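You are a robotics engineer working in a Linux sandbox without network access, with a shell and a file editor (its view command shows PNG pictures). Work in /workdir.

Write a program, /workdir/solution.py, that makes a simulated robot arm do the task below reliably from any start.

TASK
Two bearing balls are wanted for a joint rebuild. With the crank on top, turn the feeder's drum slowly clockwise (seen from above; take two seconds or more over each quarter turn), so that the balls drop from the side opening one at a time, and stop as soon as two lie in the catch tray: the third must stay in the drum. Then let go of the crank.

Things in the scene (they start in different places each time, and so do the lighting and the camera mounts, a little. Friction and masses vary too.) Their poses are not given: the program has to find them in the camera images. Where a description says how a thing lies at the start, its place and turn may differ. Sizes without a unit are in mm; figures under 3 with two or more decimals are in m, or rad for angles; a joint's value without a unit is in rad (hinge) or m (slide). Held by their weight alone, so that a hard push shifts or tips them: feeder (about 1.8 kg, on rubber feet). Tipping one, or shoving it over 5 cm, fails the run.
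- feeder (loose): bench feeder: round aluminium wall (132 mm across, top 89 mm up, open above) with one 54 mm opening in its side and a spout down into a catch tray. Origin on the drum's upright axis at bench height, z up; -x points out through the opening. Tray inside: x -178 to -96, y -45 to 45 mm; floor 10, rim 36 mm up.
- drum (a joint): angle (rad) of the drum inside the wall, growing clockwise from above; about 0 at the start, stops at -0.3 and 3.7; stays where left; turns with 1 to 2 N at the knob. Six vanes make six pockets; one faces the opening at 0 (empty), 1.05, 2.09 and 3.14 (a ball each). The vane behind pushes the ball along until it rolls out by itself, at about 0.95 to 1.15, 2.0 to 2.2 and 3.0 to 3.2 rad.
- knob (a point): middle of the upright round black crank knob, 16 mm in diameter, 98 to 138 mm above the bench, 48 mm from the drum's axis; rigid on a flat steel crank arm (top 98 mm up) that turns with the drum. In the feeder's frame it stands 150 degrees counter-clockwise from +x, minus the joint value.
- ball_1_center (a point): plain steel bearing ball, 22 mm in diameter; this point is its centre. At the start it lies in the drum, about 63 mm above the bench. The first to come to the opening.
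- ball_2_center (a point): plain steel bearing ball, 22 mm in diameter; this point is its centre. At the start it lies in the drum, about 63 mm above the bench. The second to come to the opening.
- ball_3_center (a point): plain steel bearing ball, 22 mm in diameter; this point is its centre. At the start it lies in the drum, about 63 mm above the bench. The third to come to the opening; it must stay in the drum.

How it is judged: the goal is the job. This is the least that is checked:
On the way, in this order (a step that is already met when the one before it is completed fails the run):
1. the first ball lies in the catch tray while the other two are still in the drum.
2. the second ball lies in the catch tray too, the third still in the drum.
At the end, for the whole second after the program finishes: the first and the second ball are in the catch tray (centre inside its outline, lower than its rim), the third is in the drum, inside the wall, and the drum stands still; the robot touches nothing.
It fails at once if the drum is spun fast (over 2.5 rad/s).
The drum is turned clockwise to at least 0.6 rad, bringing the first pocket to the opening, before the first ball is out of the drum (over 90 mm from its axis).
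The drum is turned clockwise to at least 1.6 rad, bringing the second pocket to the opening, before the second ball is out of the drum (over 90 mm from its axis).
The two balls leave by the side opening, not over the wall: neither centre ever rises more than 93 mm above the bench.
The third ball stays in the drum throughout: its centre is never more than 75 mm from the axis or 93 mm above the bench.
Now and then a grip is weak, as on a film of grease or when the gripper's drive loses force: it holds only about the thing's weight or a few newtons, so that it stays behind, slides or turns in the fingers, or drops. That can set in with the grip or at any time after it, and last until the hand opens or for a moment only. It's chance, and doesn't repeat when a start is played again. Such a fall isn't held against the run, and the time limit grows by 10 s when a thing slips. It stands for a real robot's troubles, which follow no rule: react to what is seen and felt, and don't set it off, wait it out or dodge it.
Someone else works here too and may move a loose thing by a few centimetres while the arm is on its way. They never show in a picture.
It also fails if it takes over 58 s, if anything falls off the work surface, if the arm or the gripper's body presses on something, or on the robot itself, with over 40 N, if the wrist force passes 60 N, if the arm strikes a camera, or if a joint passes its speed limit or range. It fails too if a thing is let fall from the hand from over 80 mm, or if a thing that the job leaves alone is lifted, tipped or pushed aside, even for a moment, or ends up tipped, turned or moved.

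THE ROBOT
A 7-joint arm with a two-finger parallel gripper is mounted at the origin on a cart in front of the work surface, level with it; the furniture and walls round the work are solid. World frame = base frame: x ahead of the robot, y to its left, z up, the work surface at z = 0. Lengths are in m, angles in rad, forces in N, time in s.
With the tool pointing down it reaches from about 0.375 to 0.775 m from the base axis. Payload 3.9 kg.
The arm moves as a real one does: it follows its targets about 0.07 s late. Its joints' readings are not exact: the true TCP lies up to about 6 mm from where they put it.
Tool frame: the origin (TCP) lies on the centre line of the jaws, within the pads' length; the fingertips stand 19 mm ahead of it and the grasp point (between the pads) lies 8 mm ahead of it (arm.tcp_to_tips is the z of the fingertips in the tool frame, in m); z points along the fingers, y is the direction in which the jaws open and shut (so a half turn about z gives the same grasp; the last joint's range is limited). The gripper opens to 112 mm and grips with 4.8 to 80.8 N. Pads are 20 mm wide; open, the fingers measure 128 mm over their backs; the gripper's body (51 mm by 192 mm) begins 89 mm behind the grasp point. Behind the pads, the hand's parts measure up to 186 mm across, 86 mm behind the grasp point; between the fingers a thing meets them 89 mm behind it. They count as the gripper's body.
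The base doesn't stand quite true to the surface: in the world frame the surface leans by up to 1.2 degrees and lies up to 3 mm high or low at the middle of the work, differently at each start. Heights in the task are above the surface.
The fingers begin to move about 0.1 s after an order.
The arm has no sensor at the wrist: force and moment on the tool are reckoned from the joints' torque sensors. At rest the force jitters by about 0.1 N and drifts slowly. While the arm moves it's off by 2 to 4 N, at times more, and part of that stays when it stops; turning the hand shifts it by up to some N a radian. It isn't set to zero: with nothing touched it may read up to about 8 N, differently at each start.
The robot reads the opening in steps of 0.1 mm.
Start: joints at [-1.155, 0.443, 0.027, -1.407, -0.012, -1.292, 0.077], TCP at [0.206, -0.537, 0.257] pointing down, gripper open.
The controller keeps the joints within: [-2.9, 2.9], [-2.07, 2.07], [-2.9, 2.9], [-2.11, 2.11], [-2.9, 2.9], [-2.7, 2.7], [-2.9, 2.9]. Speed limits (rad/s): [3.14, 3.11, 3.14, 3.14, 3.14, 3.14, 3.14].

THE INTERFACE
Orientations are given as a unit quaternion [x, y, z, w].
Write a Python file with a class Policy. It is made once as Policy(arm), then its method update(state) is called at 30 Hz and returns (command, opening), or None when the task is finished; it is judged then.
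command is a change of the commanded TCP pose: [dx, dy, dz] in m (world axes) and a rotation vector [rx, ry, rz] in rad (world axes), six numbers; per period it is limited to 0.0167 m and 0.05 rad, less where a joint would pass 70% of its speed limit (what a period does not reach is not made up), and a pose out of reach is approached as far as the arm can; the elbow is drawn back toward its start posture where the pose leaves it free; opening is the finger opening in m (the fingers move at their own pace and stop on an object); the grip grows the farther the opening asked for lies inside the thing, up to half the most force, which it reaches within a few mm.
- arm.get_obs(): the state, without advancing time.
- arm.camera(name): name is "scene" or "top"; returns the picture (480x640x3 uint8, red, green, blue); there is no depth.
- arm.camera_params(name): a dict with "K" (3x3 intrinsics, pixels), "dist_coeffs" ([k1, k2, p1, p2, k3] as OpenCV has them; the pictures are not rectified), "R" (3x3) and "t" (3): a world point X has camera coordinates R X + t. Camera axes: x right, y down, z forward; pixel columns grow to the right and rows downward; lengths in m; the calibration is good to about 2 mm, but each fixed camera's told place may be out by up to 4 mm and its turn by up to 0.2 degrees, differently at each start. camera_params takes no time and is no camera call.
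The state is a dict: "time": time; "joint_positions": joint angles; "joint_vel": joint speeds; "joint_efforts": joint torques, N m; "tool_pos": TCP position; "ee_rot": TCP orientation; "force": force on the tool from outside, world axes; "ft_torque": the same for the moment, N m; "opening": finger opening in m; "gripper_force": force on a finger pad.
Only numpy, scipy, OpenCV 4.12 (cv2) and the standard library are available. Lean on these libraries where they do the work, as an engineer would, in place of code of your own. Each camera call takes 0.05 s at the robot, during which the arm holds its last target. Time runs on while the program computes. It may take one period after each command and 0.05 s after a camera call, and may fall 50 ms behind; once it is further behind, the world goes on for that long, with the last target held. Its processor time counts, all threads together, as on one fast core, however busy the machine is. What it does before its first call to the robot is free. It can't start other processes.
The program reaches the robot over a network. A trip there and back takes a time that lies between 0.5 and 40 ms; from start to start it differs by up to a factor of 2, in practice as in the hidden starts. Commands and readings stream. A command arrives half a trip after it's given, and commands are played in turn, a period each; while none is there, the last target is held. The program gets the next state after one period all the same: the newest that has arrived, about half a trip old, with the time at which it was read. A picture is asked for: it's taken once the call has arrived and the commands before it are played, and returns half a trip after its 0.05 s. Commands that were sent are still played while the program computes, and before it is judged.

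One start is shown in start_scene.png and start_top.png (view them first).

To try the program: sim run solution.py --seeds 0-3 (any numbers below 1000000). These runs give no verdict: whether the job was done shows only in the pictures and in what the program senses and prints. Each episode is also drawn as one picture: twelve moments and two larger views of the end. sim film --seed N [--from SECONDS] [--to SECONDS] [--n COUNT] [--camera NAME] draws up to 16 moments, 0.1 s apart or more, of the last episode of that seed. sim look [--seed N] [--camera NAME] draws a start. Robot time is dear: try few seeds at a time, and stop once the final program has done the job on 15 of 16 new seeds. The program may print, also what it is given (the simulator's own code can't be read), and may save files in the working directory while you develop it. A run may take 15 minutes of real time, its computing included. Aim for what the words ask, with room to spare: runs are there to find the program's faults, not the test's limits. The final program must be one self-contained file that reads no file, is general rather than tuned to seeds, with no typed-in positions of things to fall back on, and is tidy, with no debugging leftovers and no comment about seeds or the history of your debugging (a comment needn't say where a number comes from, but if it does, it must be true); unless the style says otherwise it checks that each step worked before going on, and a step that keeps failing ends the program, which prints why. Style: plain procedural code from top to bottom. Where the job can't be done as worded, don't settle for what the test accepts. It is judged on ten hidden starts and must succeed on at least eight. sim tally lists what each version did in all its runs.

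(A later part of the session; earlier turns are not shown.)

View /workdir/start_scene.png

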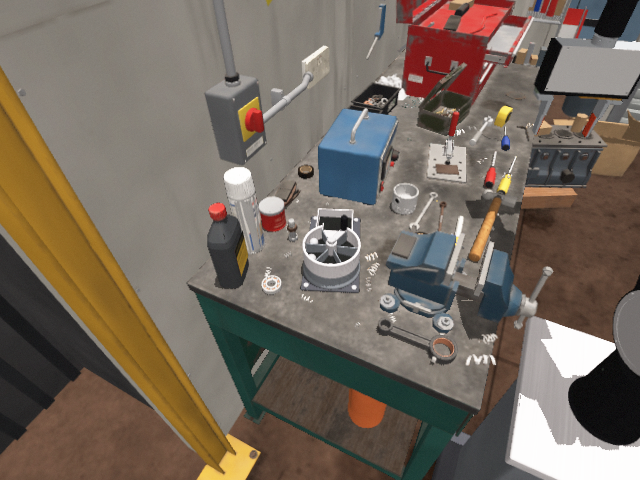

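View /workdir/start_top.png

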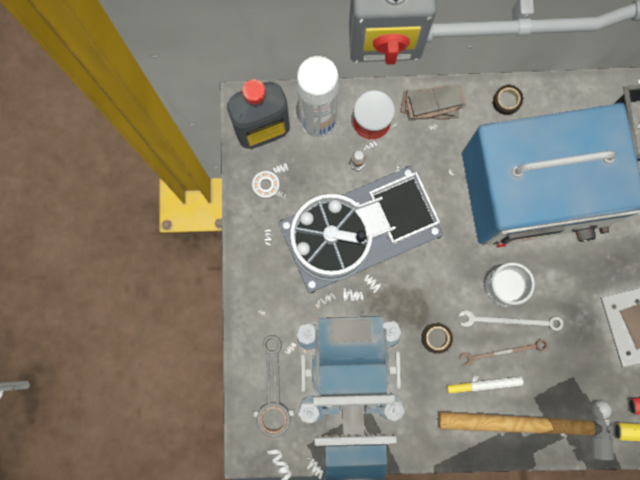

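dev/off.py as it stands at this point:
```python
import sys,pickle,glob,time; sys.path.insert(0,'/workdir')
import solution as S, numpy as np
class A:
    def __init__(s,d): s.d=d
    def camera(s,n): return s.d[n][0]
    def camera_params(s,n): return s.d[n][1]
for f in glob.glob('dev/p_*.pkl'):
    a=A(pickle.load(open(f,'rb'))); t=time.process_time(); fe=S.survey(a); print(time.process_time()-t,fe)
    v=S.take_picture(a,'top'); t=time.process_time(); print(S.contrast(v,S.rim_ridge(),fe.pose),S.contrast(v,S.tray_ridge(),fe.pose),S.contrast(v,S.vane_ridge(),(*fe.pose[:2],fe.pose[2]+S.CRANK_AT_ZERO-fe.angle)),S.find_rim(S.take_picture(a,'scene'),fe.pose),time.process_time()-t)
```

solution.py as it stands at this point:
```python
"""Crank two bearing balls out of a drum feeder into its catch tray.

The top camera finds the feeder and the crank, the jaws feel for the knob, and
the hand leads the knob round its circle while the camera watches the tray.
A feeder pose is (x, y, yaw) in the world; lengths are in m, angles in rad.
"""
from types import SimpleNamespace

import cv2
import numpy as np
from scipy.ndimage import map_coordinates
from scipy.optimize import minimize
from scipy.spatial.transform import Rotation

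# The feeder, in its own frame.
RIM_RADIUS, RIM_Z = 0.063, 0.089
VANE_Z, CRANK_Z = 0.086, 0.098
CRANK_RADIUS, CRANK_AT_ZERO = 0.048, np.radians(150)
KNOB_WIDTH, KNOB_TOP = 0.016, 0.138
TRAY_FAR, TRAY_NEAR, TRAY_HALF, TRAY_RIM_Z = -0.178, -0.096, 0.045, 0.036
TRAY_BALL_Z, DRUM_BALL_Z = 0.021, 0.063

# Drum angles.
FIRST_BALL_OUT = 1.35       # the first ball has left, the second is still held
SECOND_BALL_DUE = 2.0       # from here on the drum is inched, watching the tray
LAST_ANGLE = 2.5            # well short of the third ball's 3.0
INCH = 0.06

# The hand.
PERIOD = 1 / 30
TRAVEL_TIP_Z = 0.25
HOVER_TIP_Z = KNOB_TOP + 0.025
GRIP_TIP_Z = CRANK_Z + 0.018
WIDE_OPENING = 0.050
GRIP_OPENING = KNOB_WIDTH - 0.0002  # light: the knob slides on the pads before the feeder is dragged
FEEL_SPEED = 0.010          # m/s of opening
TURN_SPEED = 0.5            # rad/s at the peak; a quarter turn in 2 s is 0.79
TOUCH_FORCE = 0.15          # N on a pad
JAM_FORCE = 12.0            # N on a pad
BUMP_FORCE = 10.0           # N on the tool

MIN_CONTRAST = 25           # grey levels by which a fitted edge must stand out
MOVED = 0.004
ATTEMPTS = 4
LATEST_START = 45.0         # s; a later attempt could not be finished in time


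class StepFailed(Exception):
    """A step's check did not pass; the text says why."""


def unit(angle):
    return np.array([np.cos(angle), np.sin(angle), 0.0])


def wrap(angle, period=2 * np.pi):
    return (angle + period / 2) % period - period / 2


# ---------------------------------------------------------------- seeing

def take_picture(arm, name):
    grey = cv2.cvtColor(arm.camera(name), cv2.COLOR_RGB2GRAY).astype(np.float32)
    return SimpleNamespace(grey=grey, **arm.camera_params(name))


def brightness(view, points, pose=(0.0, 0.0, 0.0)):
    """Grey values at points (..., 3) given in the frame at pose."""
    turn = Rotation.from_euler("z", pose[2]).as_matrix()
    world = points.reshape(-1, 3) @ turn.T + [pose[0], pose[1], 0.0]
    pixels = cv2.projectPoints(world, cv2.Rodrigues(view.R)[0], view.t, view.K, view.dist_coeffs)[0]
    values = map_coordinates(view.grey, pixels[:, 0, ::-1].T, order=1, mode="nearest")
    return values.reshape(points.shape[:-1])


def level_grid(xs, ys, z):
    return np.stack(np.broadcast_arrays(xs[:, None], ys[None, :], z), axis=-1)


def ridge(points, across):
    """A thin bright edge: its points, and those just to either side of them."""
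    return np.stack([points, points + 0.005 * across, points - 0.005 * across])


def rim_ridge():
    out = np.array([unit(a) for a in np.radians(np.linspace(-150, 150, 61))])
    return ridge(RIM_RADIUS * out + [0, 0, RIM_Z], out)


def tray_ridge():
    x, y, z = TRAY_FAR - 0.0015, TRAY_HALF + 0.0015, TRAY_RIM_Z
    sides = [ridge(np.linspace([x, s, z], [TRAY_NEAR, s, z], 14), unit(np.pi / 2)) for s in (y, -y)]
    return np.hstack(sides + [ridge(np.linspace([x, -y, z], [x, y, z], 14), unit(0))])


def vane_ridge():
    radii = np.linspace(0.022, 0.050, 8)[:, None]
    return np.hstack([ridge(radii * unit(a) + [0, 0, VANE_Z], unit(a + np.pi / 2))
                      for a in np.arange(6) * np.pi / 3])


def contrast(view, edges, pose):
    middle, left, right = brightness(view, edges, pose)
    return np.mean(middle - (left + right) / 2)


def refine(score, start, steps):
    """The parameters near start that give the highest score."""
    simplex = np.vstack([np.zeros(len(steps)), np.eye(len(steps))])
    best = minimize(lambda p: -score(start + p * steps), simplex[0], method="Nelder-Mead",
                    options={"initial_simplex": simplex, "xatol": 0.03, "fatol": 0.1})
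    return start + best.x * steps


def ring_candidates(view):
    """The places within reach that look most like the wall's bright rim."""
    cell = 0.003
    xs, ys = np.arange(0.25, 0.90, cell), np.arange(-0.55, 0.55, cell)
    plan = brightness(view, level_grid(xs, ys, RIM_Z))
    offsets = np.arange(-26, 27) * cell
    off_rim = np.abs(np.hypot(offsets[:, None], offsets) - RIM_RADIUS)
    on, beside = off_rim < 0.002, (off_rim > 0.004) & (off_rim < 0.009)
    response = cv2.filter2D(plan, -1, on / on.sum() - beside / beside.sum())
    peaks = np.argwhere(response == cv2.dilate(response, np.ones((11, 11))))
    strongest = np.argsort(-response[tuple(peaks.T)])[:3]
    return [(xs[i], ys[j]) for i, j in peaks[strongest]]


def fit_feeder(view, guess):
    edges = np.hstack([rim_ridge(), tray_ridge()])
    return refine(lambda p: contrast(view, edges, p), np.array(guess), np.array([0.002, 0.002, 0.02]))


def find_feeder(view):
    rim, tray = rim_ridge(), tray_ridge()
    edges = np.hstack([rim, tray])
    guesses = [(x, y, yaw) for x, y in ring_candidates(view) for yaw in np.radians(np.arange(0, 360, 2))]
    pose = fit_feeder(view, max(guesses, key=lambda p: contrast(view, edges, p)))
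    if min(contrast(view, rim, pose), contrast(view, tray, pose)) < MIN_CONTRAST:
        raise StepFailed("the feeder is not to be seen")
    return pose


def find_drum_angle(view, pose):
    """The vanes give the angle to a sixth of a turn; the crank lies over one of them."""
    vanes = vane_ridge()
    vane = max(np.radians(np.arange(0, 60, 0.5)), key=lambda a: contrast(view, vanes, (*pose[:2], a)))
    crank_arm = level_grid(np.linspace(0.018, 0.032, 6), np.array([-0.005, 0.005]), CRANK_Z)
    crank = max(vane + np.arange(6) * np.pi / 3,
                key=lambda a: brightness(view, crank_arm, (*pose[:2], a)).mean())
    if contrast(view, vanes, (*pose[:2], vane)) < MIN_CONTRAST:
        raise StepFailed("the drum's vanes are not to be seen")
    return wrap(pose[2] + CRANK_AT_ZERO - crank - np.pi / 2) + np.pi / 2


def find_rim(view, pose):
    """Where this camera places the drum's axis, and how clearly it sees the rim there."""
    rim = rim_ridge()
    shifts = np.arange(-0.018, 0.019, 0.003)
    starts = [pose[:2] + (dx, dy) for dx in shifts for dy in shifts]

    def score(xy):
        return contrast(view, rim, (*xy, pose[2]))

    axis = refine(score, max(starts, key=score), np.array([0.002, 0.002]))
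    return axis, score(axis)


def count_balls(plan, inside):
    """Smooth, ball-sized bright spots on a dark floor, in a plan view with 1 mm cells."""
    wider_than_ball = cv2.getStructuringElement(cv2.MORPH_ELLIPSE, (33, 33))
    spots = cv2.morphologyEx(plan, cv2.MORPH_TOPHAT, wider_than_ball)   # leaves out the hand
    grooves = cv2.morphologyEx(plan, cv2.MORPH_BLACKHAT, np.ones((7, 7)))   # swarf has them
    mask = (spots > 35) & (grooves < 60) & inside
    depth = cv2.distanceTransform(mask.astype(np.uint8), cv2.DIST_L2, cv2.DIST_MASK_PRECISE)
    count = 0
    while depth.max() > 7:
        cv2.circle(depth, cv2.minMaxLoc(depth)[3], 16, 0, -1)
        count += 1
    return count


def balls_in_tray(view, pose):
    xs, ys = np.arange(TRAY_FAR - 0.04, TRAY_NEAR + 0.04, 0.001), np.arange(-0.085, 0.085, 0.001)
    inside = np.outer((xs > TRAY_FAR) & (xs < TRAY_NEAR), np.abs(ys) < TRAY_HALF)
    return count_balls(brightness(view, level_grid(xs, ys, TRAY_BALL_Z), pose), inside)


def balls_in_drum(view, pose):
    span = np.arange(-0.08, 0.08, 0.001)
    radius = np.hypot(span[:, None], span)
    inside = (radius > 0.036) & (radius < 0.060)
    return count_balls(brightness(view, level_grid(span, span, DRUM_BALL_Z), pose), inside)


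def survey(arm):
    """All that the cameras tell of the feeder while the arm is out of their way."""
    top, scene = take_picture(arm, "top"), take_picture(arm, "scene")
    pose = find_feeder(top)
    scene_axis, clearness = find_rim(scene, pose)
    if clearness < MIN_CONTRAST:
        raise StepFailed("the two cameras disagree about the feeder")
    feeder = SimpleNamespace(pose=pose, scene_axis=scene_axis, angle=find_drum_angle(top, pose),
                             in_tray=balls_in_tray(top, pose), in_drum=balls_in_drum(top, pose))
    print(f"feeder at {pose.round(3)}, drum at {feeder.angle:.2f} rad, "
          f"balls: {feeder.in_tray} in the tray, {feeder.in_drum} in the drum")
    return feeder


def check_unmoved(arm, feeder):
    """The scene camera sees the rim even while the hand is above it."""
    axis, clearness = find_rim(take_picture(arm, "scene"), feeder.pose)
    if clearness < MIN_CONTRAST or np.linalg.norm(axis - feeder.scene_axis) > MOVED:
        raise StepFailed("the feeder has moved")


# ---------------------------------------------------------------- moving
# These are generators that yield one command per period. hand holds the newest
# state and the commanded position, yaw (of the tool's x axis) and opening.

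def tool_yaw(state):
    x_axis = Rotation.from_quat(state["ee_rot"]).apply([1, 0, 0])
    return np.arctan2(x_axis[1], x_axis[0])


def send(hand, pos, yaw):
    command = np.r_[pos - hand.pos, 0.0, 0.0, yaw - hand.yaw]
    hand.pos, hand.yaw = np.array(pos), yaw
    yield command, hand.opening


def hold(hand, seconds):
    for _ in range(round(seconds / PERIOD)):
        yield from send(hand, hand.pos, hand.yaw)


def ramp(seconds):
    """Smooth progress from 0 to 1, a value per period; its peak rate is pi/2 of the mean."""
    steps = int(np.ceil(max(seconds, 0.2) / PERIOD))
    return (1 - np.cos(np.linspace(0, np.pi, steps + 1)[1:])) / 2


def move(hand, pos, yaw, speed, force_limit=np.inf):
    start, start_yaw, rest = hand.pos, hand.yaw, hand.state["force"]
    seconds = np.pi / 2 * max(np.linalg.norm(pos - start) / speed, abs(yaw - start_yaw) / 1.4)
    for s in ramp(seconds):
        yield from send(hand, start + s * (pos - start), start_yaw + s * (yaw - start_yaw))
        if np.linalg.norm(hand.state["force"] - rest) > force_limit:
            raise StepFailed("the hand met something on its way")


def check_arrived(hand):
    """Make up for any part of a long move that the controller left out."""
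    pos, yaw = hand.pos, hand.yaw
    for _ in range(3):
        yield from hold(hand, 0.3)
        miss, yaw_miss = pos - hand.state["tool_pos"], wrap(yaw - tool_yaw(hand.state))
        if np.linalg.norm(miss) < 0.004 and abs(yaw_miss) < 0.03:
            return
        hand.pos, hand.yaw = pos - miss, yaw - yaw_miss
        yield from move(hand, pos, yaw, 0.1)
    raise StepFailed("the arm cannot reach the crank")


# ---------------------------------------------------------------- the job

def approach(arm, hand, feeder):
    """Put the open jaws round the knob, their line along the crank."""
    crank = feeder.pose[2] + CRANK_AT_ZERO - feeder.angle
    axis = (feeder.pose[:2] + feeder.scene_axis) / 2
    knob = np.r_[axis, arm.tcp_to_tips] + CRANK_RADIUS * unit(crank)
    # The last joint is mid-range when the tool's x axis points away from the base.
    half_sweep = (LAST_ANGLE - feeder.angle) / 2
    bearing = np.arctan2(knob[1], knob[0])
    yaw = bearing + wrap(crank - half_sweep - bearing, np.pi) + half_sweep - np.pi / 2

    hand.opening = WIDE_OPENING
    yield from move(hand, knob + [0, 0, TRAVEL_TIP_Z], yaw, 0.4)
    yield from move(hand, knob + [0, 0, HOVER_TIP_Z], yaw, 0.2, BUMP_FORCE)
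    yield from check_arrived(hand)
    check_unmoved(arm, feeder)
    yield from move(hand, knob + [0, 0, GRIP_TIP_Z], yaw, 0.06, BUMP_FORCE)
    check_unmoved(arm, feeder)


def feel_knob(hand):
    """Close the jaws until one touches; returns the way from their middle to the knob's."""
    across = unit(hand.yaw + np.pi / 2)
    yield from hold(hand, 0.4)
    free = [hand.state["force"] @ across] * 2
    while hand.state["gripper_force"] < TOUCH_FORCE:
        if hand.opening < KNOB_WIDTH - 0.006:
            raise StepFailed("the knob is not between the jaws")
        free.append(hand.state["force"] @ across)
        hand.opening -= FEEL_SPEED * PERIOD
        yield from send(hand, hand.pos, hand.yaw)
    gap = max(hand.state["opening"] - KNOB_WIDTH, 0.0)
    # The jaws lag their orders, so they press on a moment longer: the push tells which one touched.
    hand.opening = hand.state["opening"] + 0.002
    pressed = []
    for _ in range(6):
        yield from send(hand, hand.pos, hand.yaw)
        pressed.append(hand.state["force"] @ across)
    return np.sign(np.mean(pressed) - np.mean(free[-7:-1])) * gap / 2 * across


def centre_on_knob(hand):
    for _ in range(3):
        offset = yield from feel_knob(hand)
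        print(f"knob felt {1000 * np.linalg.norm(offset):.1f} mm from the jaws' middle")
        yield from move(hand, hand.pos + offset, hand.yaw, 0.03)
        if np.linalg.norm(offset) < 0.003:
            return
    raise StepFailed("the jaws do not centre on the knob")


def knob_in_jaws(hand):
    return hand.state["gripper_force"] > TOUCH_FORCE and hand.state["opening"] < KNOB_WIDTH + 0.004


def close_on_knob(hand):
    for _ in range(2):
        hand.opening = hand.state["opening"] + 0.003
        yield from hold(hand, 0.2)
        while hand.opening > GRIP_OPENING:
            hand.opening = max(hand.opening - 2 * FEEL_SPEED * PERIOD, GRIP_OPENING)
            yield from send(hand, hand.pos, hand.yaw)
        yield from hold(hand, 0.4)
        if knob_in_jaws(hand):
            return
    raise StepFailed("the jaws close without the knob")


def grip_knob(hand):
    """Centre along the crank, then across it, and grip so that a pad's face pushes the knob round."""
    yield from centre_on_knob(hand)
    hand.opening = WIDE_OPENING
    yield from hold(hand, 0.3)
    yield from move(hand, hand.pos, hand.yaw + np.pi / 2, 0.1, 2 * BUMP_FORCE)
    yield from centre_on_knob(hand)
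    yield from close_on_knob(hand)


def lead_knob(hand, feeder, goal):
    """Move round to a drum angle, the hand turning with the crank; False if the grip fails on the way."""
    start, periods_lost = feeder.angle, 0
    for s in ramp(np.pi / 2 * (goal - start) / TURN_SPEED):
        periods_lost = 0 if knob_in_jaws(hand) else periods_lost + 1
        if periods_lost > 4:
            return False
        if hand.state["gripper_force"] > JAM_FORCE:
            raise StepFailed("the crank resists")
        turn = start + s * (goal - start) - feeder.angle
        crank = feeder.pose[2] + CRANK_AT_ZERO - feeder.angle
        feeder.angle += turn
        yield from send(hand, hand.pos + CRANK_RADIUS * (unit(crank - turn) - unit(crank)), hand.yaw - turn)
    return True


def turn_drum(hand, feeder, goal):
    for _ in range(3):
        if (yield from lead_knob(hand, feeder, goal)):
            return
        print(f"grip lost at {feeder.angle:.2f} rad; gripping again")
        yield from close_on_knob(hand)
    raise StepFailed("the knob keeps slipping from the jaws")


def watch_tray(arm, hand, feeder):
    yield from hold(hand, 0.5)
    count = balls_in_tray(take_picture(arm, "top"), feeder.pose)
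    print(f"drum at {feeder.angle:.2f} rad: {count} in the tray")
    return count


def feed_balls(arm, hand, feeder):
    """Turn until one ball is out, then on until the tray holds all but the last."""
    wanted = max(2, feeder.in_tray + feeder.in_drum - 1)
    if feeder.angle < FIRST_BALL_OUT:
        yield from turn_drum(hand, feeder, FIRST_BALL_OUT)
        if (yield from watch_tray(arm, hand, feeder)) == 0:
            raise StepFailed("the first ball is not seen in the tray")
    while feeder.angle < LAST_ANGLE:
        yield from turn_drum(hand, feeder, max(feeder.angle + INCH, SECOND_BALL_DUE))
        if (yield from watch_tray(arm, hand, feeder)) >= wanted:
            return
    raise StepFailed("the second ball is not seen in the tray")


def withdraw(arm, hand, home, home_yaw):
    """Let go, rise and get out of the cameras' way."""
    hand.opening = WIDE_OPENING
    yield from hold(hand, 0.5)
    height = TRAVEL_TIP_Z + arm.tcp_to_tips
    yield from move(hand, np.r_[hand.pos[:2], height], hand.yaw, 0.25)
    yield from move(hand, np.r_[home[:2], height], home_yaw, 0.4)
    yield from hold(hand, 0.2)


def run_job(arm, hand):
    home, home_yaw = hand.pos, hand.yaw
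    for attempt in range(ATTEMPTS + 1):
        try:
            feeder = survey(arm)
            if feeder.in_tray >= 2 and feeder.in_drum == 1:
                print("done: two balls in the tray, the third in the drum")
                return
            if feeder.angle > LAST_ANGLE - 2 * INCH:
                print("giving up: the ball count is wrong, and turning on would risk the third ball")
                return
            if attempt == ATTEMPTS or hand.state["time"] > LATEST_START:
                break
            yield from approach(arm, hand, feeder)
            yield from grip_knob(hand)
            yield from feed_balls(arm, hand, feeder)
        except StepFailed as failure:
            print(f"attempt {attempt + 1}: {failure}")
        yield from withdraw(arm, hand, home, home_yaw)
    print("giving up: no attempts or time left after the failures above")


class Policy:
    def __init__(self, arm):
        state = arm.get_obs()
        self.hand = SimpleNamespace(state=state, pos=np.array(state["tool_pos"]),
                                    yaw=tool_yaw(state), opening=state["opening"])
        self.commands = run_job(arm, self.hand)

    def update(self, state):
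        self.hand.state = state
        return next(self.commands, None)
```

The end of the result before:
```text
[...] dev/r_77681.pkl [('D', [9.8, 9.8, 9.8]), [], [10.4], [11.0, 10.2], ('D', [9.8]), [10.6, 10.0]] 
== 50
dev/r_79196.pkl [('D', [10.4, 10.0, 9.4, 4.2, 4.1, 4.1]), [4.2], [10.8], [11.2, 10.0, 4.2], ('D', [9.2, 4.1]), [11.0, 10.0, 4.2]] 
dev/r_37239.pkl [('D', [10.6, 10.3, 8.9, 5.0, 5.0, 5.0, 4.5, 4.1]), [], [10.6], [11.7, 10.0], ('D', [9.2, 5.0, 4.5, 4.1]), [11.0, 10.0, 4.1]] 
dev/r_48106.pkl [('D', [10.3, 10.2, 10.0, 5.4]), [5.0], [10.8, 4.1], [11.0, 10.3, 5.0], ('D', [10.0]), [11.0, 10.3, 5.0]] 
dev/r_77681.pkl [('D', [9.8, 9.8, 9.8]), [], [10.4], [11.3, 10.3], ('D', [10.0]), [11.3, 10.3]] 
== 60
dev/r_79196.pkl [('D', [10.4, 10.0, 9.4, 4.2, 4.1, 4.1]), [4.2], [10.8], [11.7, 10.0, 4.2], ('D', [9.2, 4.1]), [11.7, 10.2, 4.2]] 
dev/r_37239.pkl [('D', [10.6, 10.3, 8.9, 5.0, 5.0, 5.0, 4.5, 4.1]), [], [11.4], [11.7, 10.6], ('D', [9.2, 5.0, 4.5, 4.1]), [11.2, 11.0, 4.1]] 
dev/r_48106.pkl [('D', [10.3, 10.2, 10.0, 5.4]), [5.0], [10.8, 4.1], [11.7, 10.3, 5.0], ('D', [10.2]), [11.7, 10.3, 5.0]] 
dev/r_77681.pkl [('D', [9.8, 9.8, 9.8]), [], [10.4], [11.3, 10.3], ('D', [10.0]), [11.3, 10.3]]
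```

```bash
cd /workdir; python3 - <<'E'
s=open('solution.py').read()
s=s.replace("grooves < 60","grooves < 45").replace("# swarf has them","# deep ones mark curls of swarf")
s=s.replace('''            if feeder.in_tray >= 2 and feeder.in_drum == 1:
                print("done: two balls in the tray, the third in the drum")
''','''            if feeder.in_tray >= 2 and feeder.in_drum <= 1:
                print("done: two balls in the tray, the third in the drum" if feeder.in_drum
                      else "stopping: two balls are in the tray, but the third is not seen in the drum")
''')
s=s.replace('''def fit_feeder(view, guess):
    edges = np.hstack([rim_ridge(), tray_ridge()])
    return refine(lambda p: contrast(view, edges, p), np.array(guess), np.array([0.002, 0.002, 0.02]))


''','')
s=s.replace('''    guesses = [(x, y, yaw) for x, y in ring_candidates(view) for yaw in np.radians(np.arange(0, 360, 2))]
    pose = fit_feeder(view, max(guesses, key=lambda p: contrast(view, edges, p)))
''','''    starts = [(x, y, yaw) for x, y in ring_candidates(view) for yaw in np.radians(np.arange(0, 360, 2))]

    def score(pose):
        return contrast(view, edges, pose)

    pose = refine(score, np.array(max(starts, key=score)), np.array([0.002, 0.002, 0.02]))
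''')
s=s.replace("MOVED = 0.004\n","MOVED = 0.004               # a larger shift of the feeder calls for a new survey\n")
open('solution.py','w').write(s)
E
python3 dev/off.py | grep feeder; sim run solution.py --seeds 200-207 | grep -v -e 'knob felt' -e drawn
```

```text
feeder at [ 0.607 -0.109  1.502], drum at 0.13 rad, balls: 0 in the tray, 3 in the drum
feeder at [ 0.584 -0.005  1.49 ], drum at 0.08 rad, balls: 0 in the tray, 3 in the drum
seed 200: ran (31.86 s, 0.33 s of it while the program computed)
  peaks (forces smoothed over 0.04 s; joint_speed as a share of its limit): {'wrist_N': 6.62, 'joint_speed': 0.41}
  printed:
    feeder at [ 0.584 -0.031  1.564], drum at 0.17 rad, balls: 0 in the tray, 3 in the drum
    drum at 1.35 rad: 1 in the tray
    drum at 2.00 rad: 2 in the tray
    feeder at [ 0.584 -0.031  1.564], drum at 2.04 rad, balls: 2 in the tray, 1 in the drum
    done: two balls in the tray, the third in the drum
seed 201: ran (29.97 s, 0.29 s of it while the program computed)
  peaks (forces smoothed over 0.04 s; joint_speed as a share of its limit): {'wrist_N': 5.95, 'joint_speed': 0.41}
  printed:
    feeder at [ 0.64  -0.087  1.868], drum at -0.19 rad, balls: 0 in the tray, 3 in the drum
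    drum at 1.35 rad: 1 in the tray
    drum at 2.00 rad: 2 in the tray
    feeder at [ 0.64  -0.087  1.869], drum at 2.06 rad, balls: 2 in the tray, 1 in the drum
    done: two balls in the tray, the third in the drum
seed 202: ran (29.42 s, 0.33 s of it while the program computed)
  peaks (forces smoothed over 0.04 s; joint_speed as a share of its limit): {'wrist_N': 5.1, 'joint_speed': 0.41}
  printed:
    feeder at [ 0.624 -0.077  1.937], drum at -0.06 rad, balls: 0 in the tray, 3 in the drum
    drum at 1.35 rad: 1 in the tray
    drum at 2.00 rad: 2 in the tray
    feeder at [ 0.624 -0.077  1.938], drum at 2.02 rad, balls: 2 in the tray, 1 in the drum
    done: two balls in the tray, the third in the drum
seed 203: ran (30.06 s, 0.33 s of it while the program computed)
  peaks (forces smoothed over 0.04 s; joint_speed as a share of its limit): {'wrist_N': 6.99, 'joint_speed': 0.41}
  printed:
    feeder at [ 0.608 -0.096  1.599], drum at 0.14 rad, balls: 0 in the tray, 3 in the drum
    drum at 1.35 rad: 1 in the tray
    drum at 2.00 rad: 2 in the tray
    feeder at [ 0.608 -0.096  1.596], drum at 2.08 rad, balls: 2 in the tray, 1 in the drum
    done: two balls in the tray, the third in the drum
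seed 204: ran (31.22 s, 0.28 s of it while the program computed)
  peaks (forces smoothed over 0.04 s; joint_speed as a share of its limit): {'wrist_N': 8.27, 'joint_speed': 0.41}
  printed:
    feeder at [ 0.621 -0.037  1.587], drum at -0.12 rad, balls: 0 in the tray, 3 in the drum
    drum at 1.35 rad: 1 in the tray
    drum at 2.00 rad: 2 in the tray
    feeder at [ 0.621 -0.038  1.587], drum at 2.04 rad, balls: 2 in the tray, 1 in the drum
    done: two balls in the tray, the third in the drum
seed 205: ran (31.37 s, 0.31 s of it while the program computed)
  peaks (forces smoothed over 0.04 s; joint_speed as a share of its limit): {'wrist_N': 7.11, 'joint_speed': 0.41}
  printed:
    feeder at [ 0.603 -0.088  1.565], drum at 0.13 rad, balls: 0 in the tray, 3 in the drum
    drum at 1.35 rad: 1 in the tray
    drum at 2.00 rad: 2 in the tray
    feeder at [ 0.603 -0.088  1.565], drum at 2.05 rad, balls: 2 in the tray, 1 in the drum
    done: two balls in the tray, the third in the drum
seed 206: ran (31.39 s, 0.33 s of it while the program computed)
  peaks (forces smoothed over 0.04 s; joint_speed as a share of its limit): {'wrist_N': 5.02, 'joint_speed': 0.41}
  printed:
    feeder at [ 0.591 -0.05   1.669], drum at -0.16 rad, balls: 0 in the tray, 3 in the drum
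    drum at 1.35 rad: 1 in the tray
    drum at 2.00 rad: 2 in the tray
    feeder at [ 0.591 -0.05   1.668], drum at 2.01 rad, balls: 2 in the tray, 1 in the drum
    done: two balls in the tray, the third in the drum
seed 207: ran (31.0 s, 0.29 s of it while the program computed)
  peaks (forces smoothed over 0.04 s; joint_speed as a share of its limit): {'wrist_N': 6.84, 'joint_speed': 0.41}
  printed:
    feeder at [ 0.652 -0.111  1.849], drum at 0.01 rad, balls: 0 in the tray, 3 in the drum
    drum at 1.35 rad: 1 in the tray
    drum at 2.00 rad: 2 in the tray
    feeder at [ 0.652 -0.111  1.848], drum at 2.07 rad, balls: 2 in the tray, 1 in the drum
    done: two balls in the tray, the third in the drum
8 run
```

```bash
cd /workdir; sim run solution.py --seeds 208-215 | grep -v -e 'knob felt'; sim tally
```

```text
seed 208: ran (31.24 s, 0.28 s of it while the program computed)
  peaks (forces smoothed over 0.04 s; joint_speed as a share of its limit): {'wrist_N': 6.15, 'joint_speed': 0.41}
  printed:
    feeder at [ 0.556 -0.009  1.828], drum at -0.10 rad, balls: 0 in the tray, 3 in the drum
    drum at 1.35 rad: 1 in the tray
    drum at 2.00 rad: 2 in the tray
    feeder at [ 0.556 -0.009  1.828], drum at 2.08 rad, balls: 2 in the tray, 1 in the drum
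    done: two balls in the tray, the third in the drum
seed 209: ran (30.79 s, 0.31 s of it while the program computed)
  peaks (forces smoothed over 0.04 s; joint_speed as a share of its limit): {'wrist_N': 7.74, 'joint_speed': 0.41}
  printed:
    feeder at [ 0.61  -0.11   1.422], drum at -0.08 rad, balls: 0 in the tray, 3 in the drum
    drum at 1.35 rad: 1 in the tray
    drum at 2.00 rad: 2 in the tray
    feeder at [ 0.61  -0.11   1.422], drum at 2.04 rad, balls: 2 in the tray, 1 in the drum
    done: two balls in the tray, the third in the drum
seed 210: ran (30.72 s, 0.33 s of it while the program computed)
  peaks (forces smoothed over 0.04 s; joint_speed as a share of its limit): {'wrist_N': 6.33, 'joint_speed': 0.41}
  printed:
    feeder at [ 0.609 -0.027  1.886], drum at 0.15 rad, balls: 0 in the tray, 3 in the drum
    drum at 1.35 rad: 1 in the tray
    drum at 2.00 rad: 2 in the tray
    feeder at [ 0.609 -0.027  1.885], drum at 2.07 rad, balls: 2 in the tray, 1 in the drum
    done: two balls in the tray, the third in the drum
seed 211: ran (30.76 s, 0.3 s of it while the program computed)
  peaks (forces smoothed over 0.04 s; joint_speed as a share of its limit): {'wrist_N': 5.2, 'joint_speed': 0.41}
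  printed:
    feeder at [ 0.563 -0.01   1.899], drum at 0.07 rad, balls: 0 in the tray, 3 in the drum
    drum at 1.35 rad: 1 in the tray
    drum at 2.00 rad: 2 in the tray
    feeder at [ 0.563 -0.01   1.9  ], drum at 2.03 rad, balls: 2 in the tray, 1 in the drum
    done: two balls in the tray, the third in the drum
seed 212: ran (30.74 s, 0.32 s of it while the program computed)
  peaks (forces smoothed over 0.04 s; joint_speed as a share of its limit): {'wrist_N': 6.3, 'joint_speed': 0.41}
  printed:
    feeder at [ 0.577 -0.029  2.017], drum at 0.03 rad, balls: 0 in the tray, 3 in the drum
    drum at 1.35 rad: 1 in the tray
    drum at 2.00 rad: 2 in the tray
    feeder at [ 0.577 -0.029  2.018], drum at 2.06 rad, balls: 2 in the tray, 1 in the drum
    done: two balls in the tray, the third in the drum
seed 213: ran (31.0 s, 0.32 s of it while the program computed)
  peaks (forces smoothed over 0.04 s; joint_speed as a share of its limit): {'wrist_N': 6.46, 'joint_speed': 0.41}
  printed:
    feeder at [ 0.623 -0.05   1.725], drum at -0.05 rad, balls: 0 in the tray, 3 in the drum
    drum at 1.35 rad: 1 in the tray
    drum at 2.00 rad: 2 in the tray
    feeder at [ 0.623 -0.05   1.725], drum at 2.07 rad, balls: 2 in the tray, 1 in the drum
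    done: two balls in the tray, the third in the drum
seed 214: ran (30.03 s, 0.28 s of it while the program computed)
  peaks (forces smoothed over 0.04 s; joint_speed as a share of its limit): {'wrist_N': 7.19, 'joint_speed': 0.41}
  printed:
    feeder at [ 0.567 -0.117  2.101], drum at 0.08 rad, balls: 0 in the tray, 3 in the drum
    drum at 1.35 rad: 1 in the tray
    drum at 2.00 rad: 2 in the tray
    feeder at [ 0.567 -0.117  2.101], drum at 2.08 rad, balls: 2 in the tray, 1 in the drum
    done: two balls in the tray, the third in the drum
seed 215: ran (30.59 s, 0.31 s of it while the program computed)
  peaks (forces smoothed over 0.04 s; joint_speed as a share of its limit): {'wrist_N': 6.41, 'joint_speed': 0.41}
  printed:
    feeder at [ 0.624 -0.097  2.052], drum at 0.04 rad, balls: 0 in the tray, 3 in the drum
    drum at 1.35 rad: 1 in the tray
    drum at 2.00 rad: 2 in the tray
    feeder at [ 0.624 -0.097  2.052], drum at 2.08 rad, balls: 2 in the tray, 1 in the drum
    done: two balls in the tray, the third in the drum
seed 208 drawn, picture: /workdir/pics/film_40_208.png
seed 209 drawn, picture: /workdir/pics/film_40_209.png
seed 210 drawn, picture: /workdir/pics/film_40_210.png
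seed 211 drawn, picture: /workdir/pics/film_40_211.png
seed 212 drawn, picture: /workdir/pics/film_40_212.png
seed 213 drawn, picture: /workdir/pics/film_40_213.png
seed 214 drawn, picture: /workdir/pics/film_40_214.png
seed 215 drawn, picture: /workdir/pics/film_40_215.png
8 run
version 1, dev/probe.py: 2 runs, on seeds 1-2; peak wrist force 0 N, highest fall 0 mm, largest shift of a thing to be left alone 0 mm
version 2, dev/logged.py: 2 runs, on seeds 1-2; peak wrist force 8 N, highest fall 0 mm, largest shift of a thing to be left alone 0 mm
version 3, dev/logged.py: 1 runs, on seeds 1; peak wrist force 5 N, highest fall 0 mm, largest shift of a thing to be left alone 0 mm
version 4, dev/logged.py: 2 runs, on seeds 1-2; peak wrist force 11 N, highest fall 13 mm, largest shift of a thing to be left alone 0 mm
version 5, dev/logged.py: 6 runs, on seeds 3-8; peak wrist force 8 N, highest fall 21 mm, largest shift of a thing to be left alone 0 mm
version 6, dev/logged.py: 1 runs, on seeds 9; peak wrist force 6 N, highest fall 9 mm, largest shift of a thing to be left alone 0 mm
version 7, dev/logged.py: 1 runs, on seeds 9; peak wrist force 6 N, highest fall 12 mm, largest shift of a thing to be left alone 0 mm
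version 8, solution.py: 8 runs, on seeds 100-107; peak wrist force 7 N, highest fall 30 mm, largest shift of a thing to be left alone 0 mm
version 9, dev/logged.py: 1 runs, on seeds 101; peak wrist force 5 N, highest fall 32 mm, largest shift of a thing to be left alone 0 mm
version 10, solution.py as it stands: 16 runs, on seeds 200-215; peak wrist force 8 N, highest fall 22 mm, largest shift of a thing to be left alone 0 mm
```

```bash
cd /workdir; python3 - <<'E'
import cv2,glob,numpy as np,pickle,sys
fs=[sorted(glob.glob(f'pics/film_*_{s}.png'))[-1] for s in range(200,216)]
t=[cv2.resize(cv2.imread(f)[780:1010,200:480],None,fx=1.6,fy=1.6,interpolation=cv2.INTER_CUBIC) for f in fs]
cv2.imwrite('m.png',np.vstack([np.hstack(t[i:i+4]) for i in range(0,16,4)]))
import solution as S
from types import SimpleNamespace as N
n=ok=0
for f in glob.glob('dev/r_*.pkl'):
    log,pics=pickle.load(open(f,'rb'))
    mk=lambda k:N(grey=cv2.cvtColor(pics[k][2],cv2.COLOR_RGB2GRAY).astype(np.float32),**pics[k][3])
    pose=S.find_feeder(mk(0)); ax,_=S.find_rim(mk(1),pose)
    arm=N(camera=lambda n:pics[2][2],camera_params=lambda n:pics[2][3])
    for r in (.01,.02,.03,.05):
        for a in np.arange(8)*np.pi/4:
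            d=r*S.unit(a); n+=1
            try: S.check_unmoved(arm,N(pose=pose+d,scene_axis=ax+d[:2]))
            except S.StepFailed: ok+=1
print(ok,'of',n,'pretended shifts noticed')
E
grep -n -i -E 'seed|debug|open\(|pickle' solution.py; wc -l solution.py
```

View /workdir/m.png

```text
320 of 320 pretended shifts noticed
431 solution.py
```

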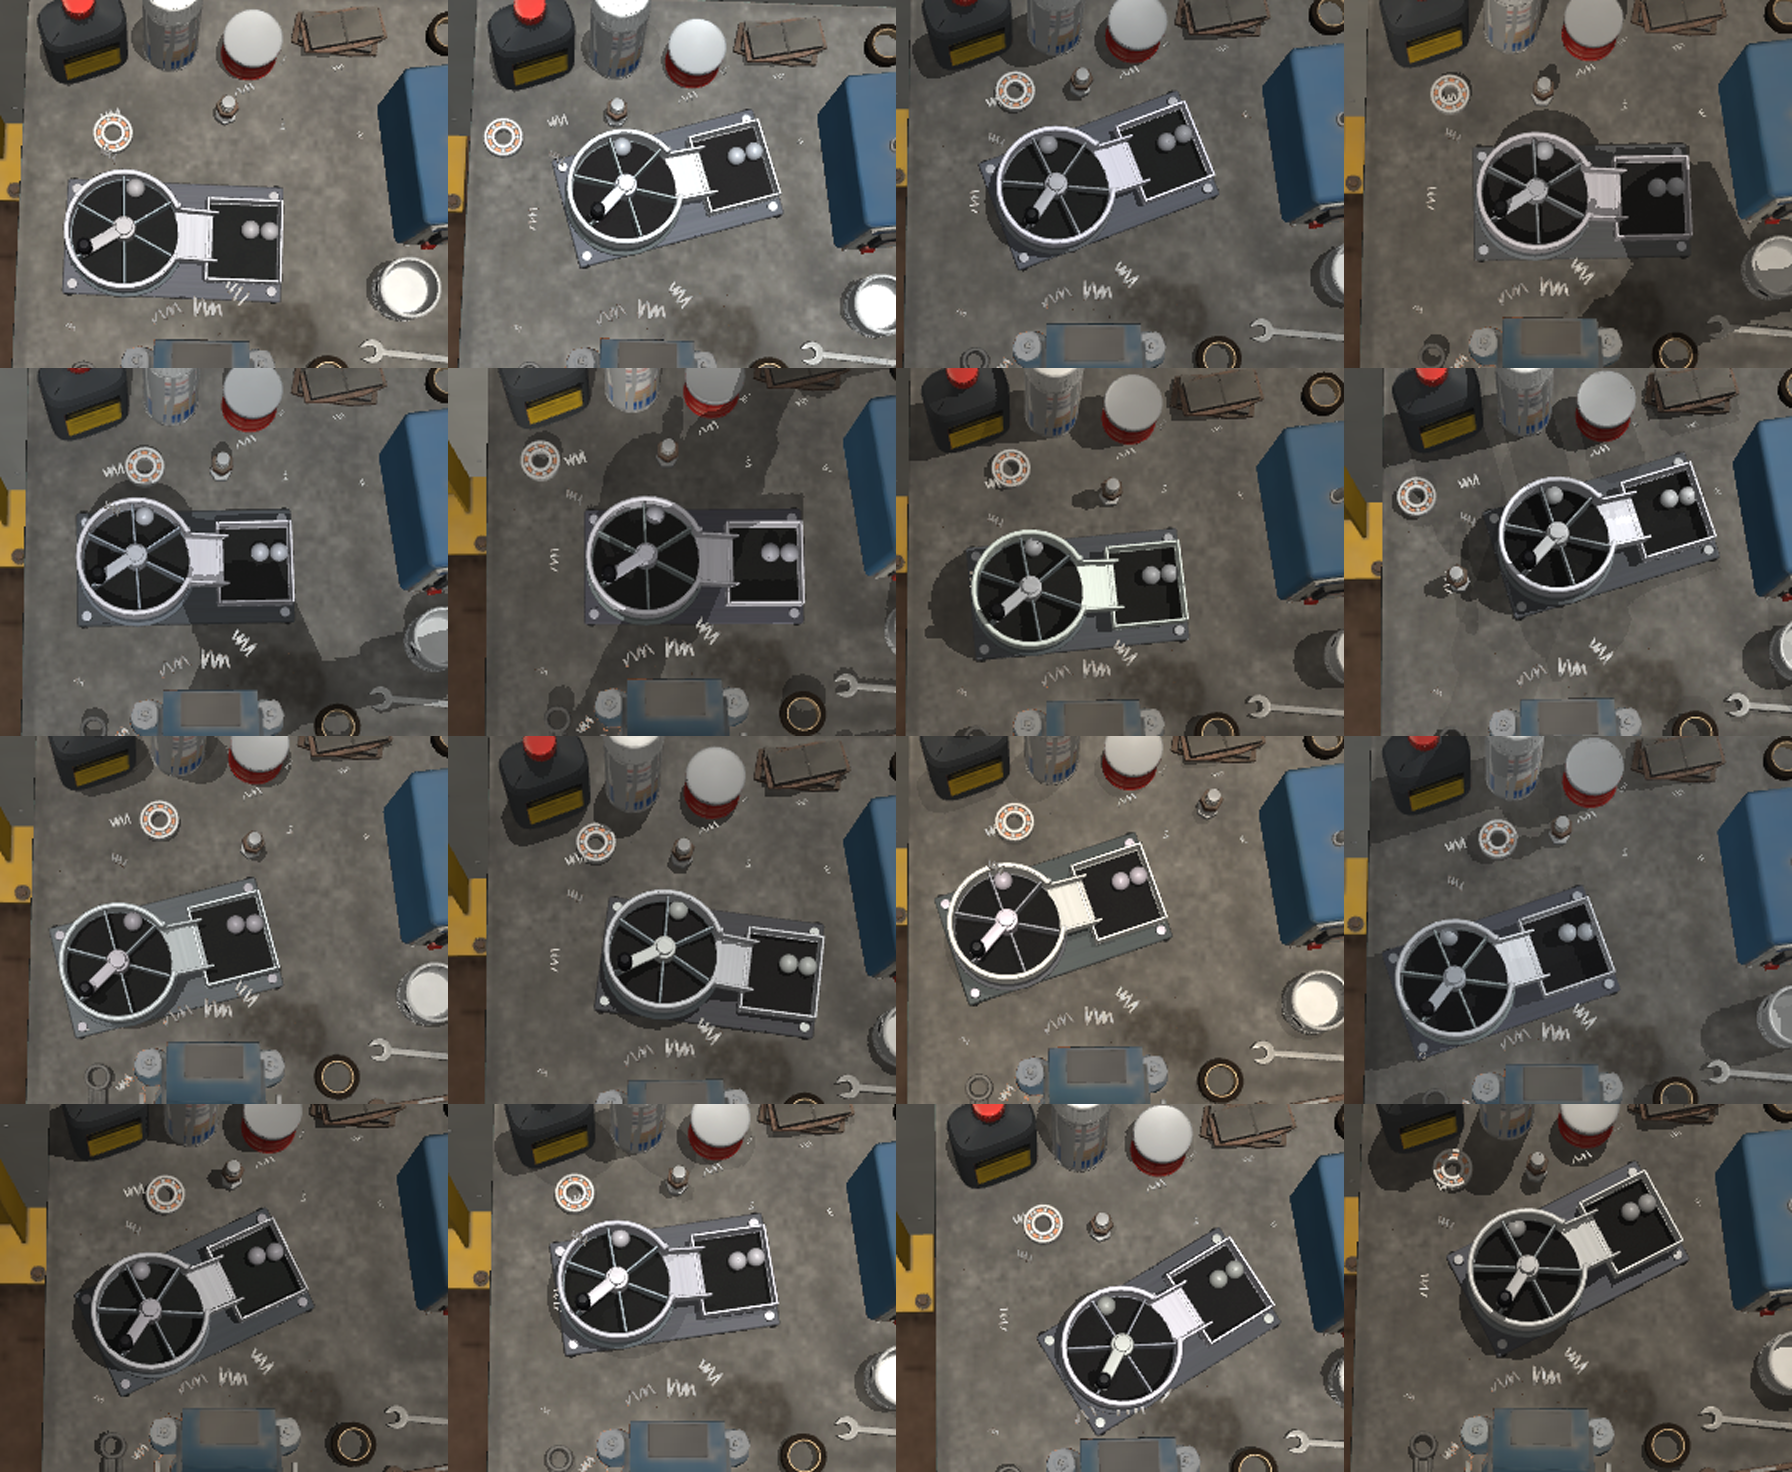

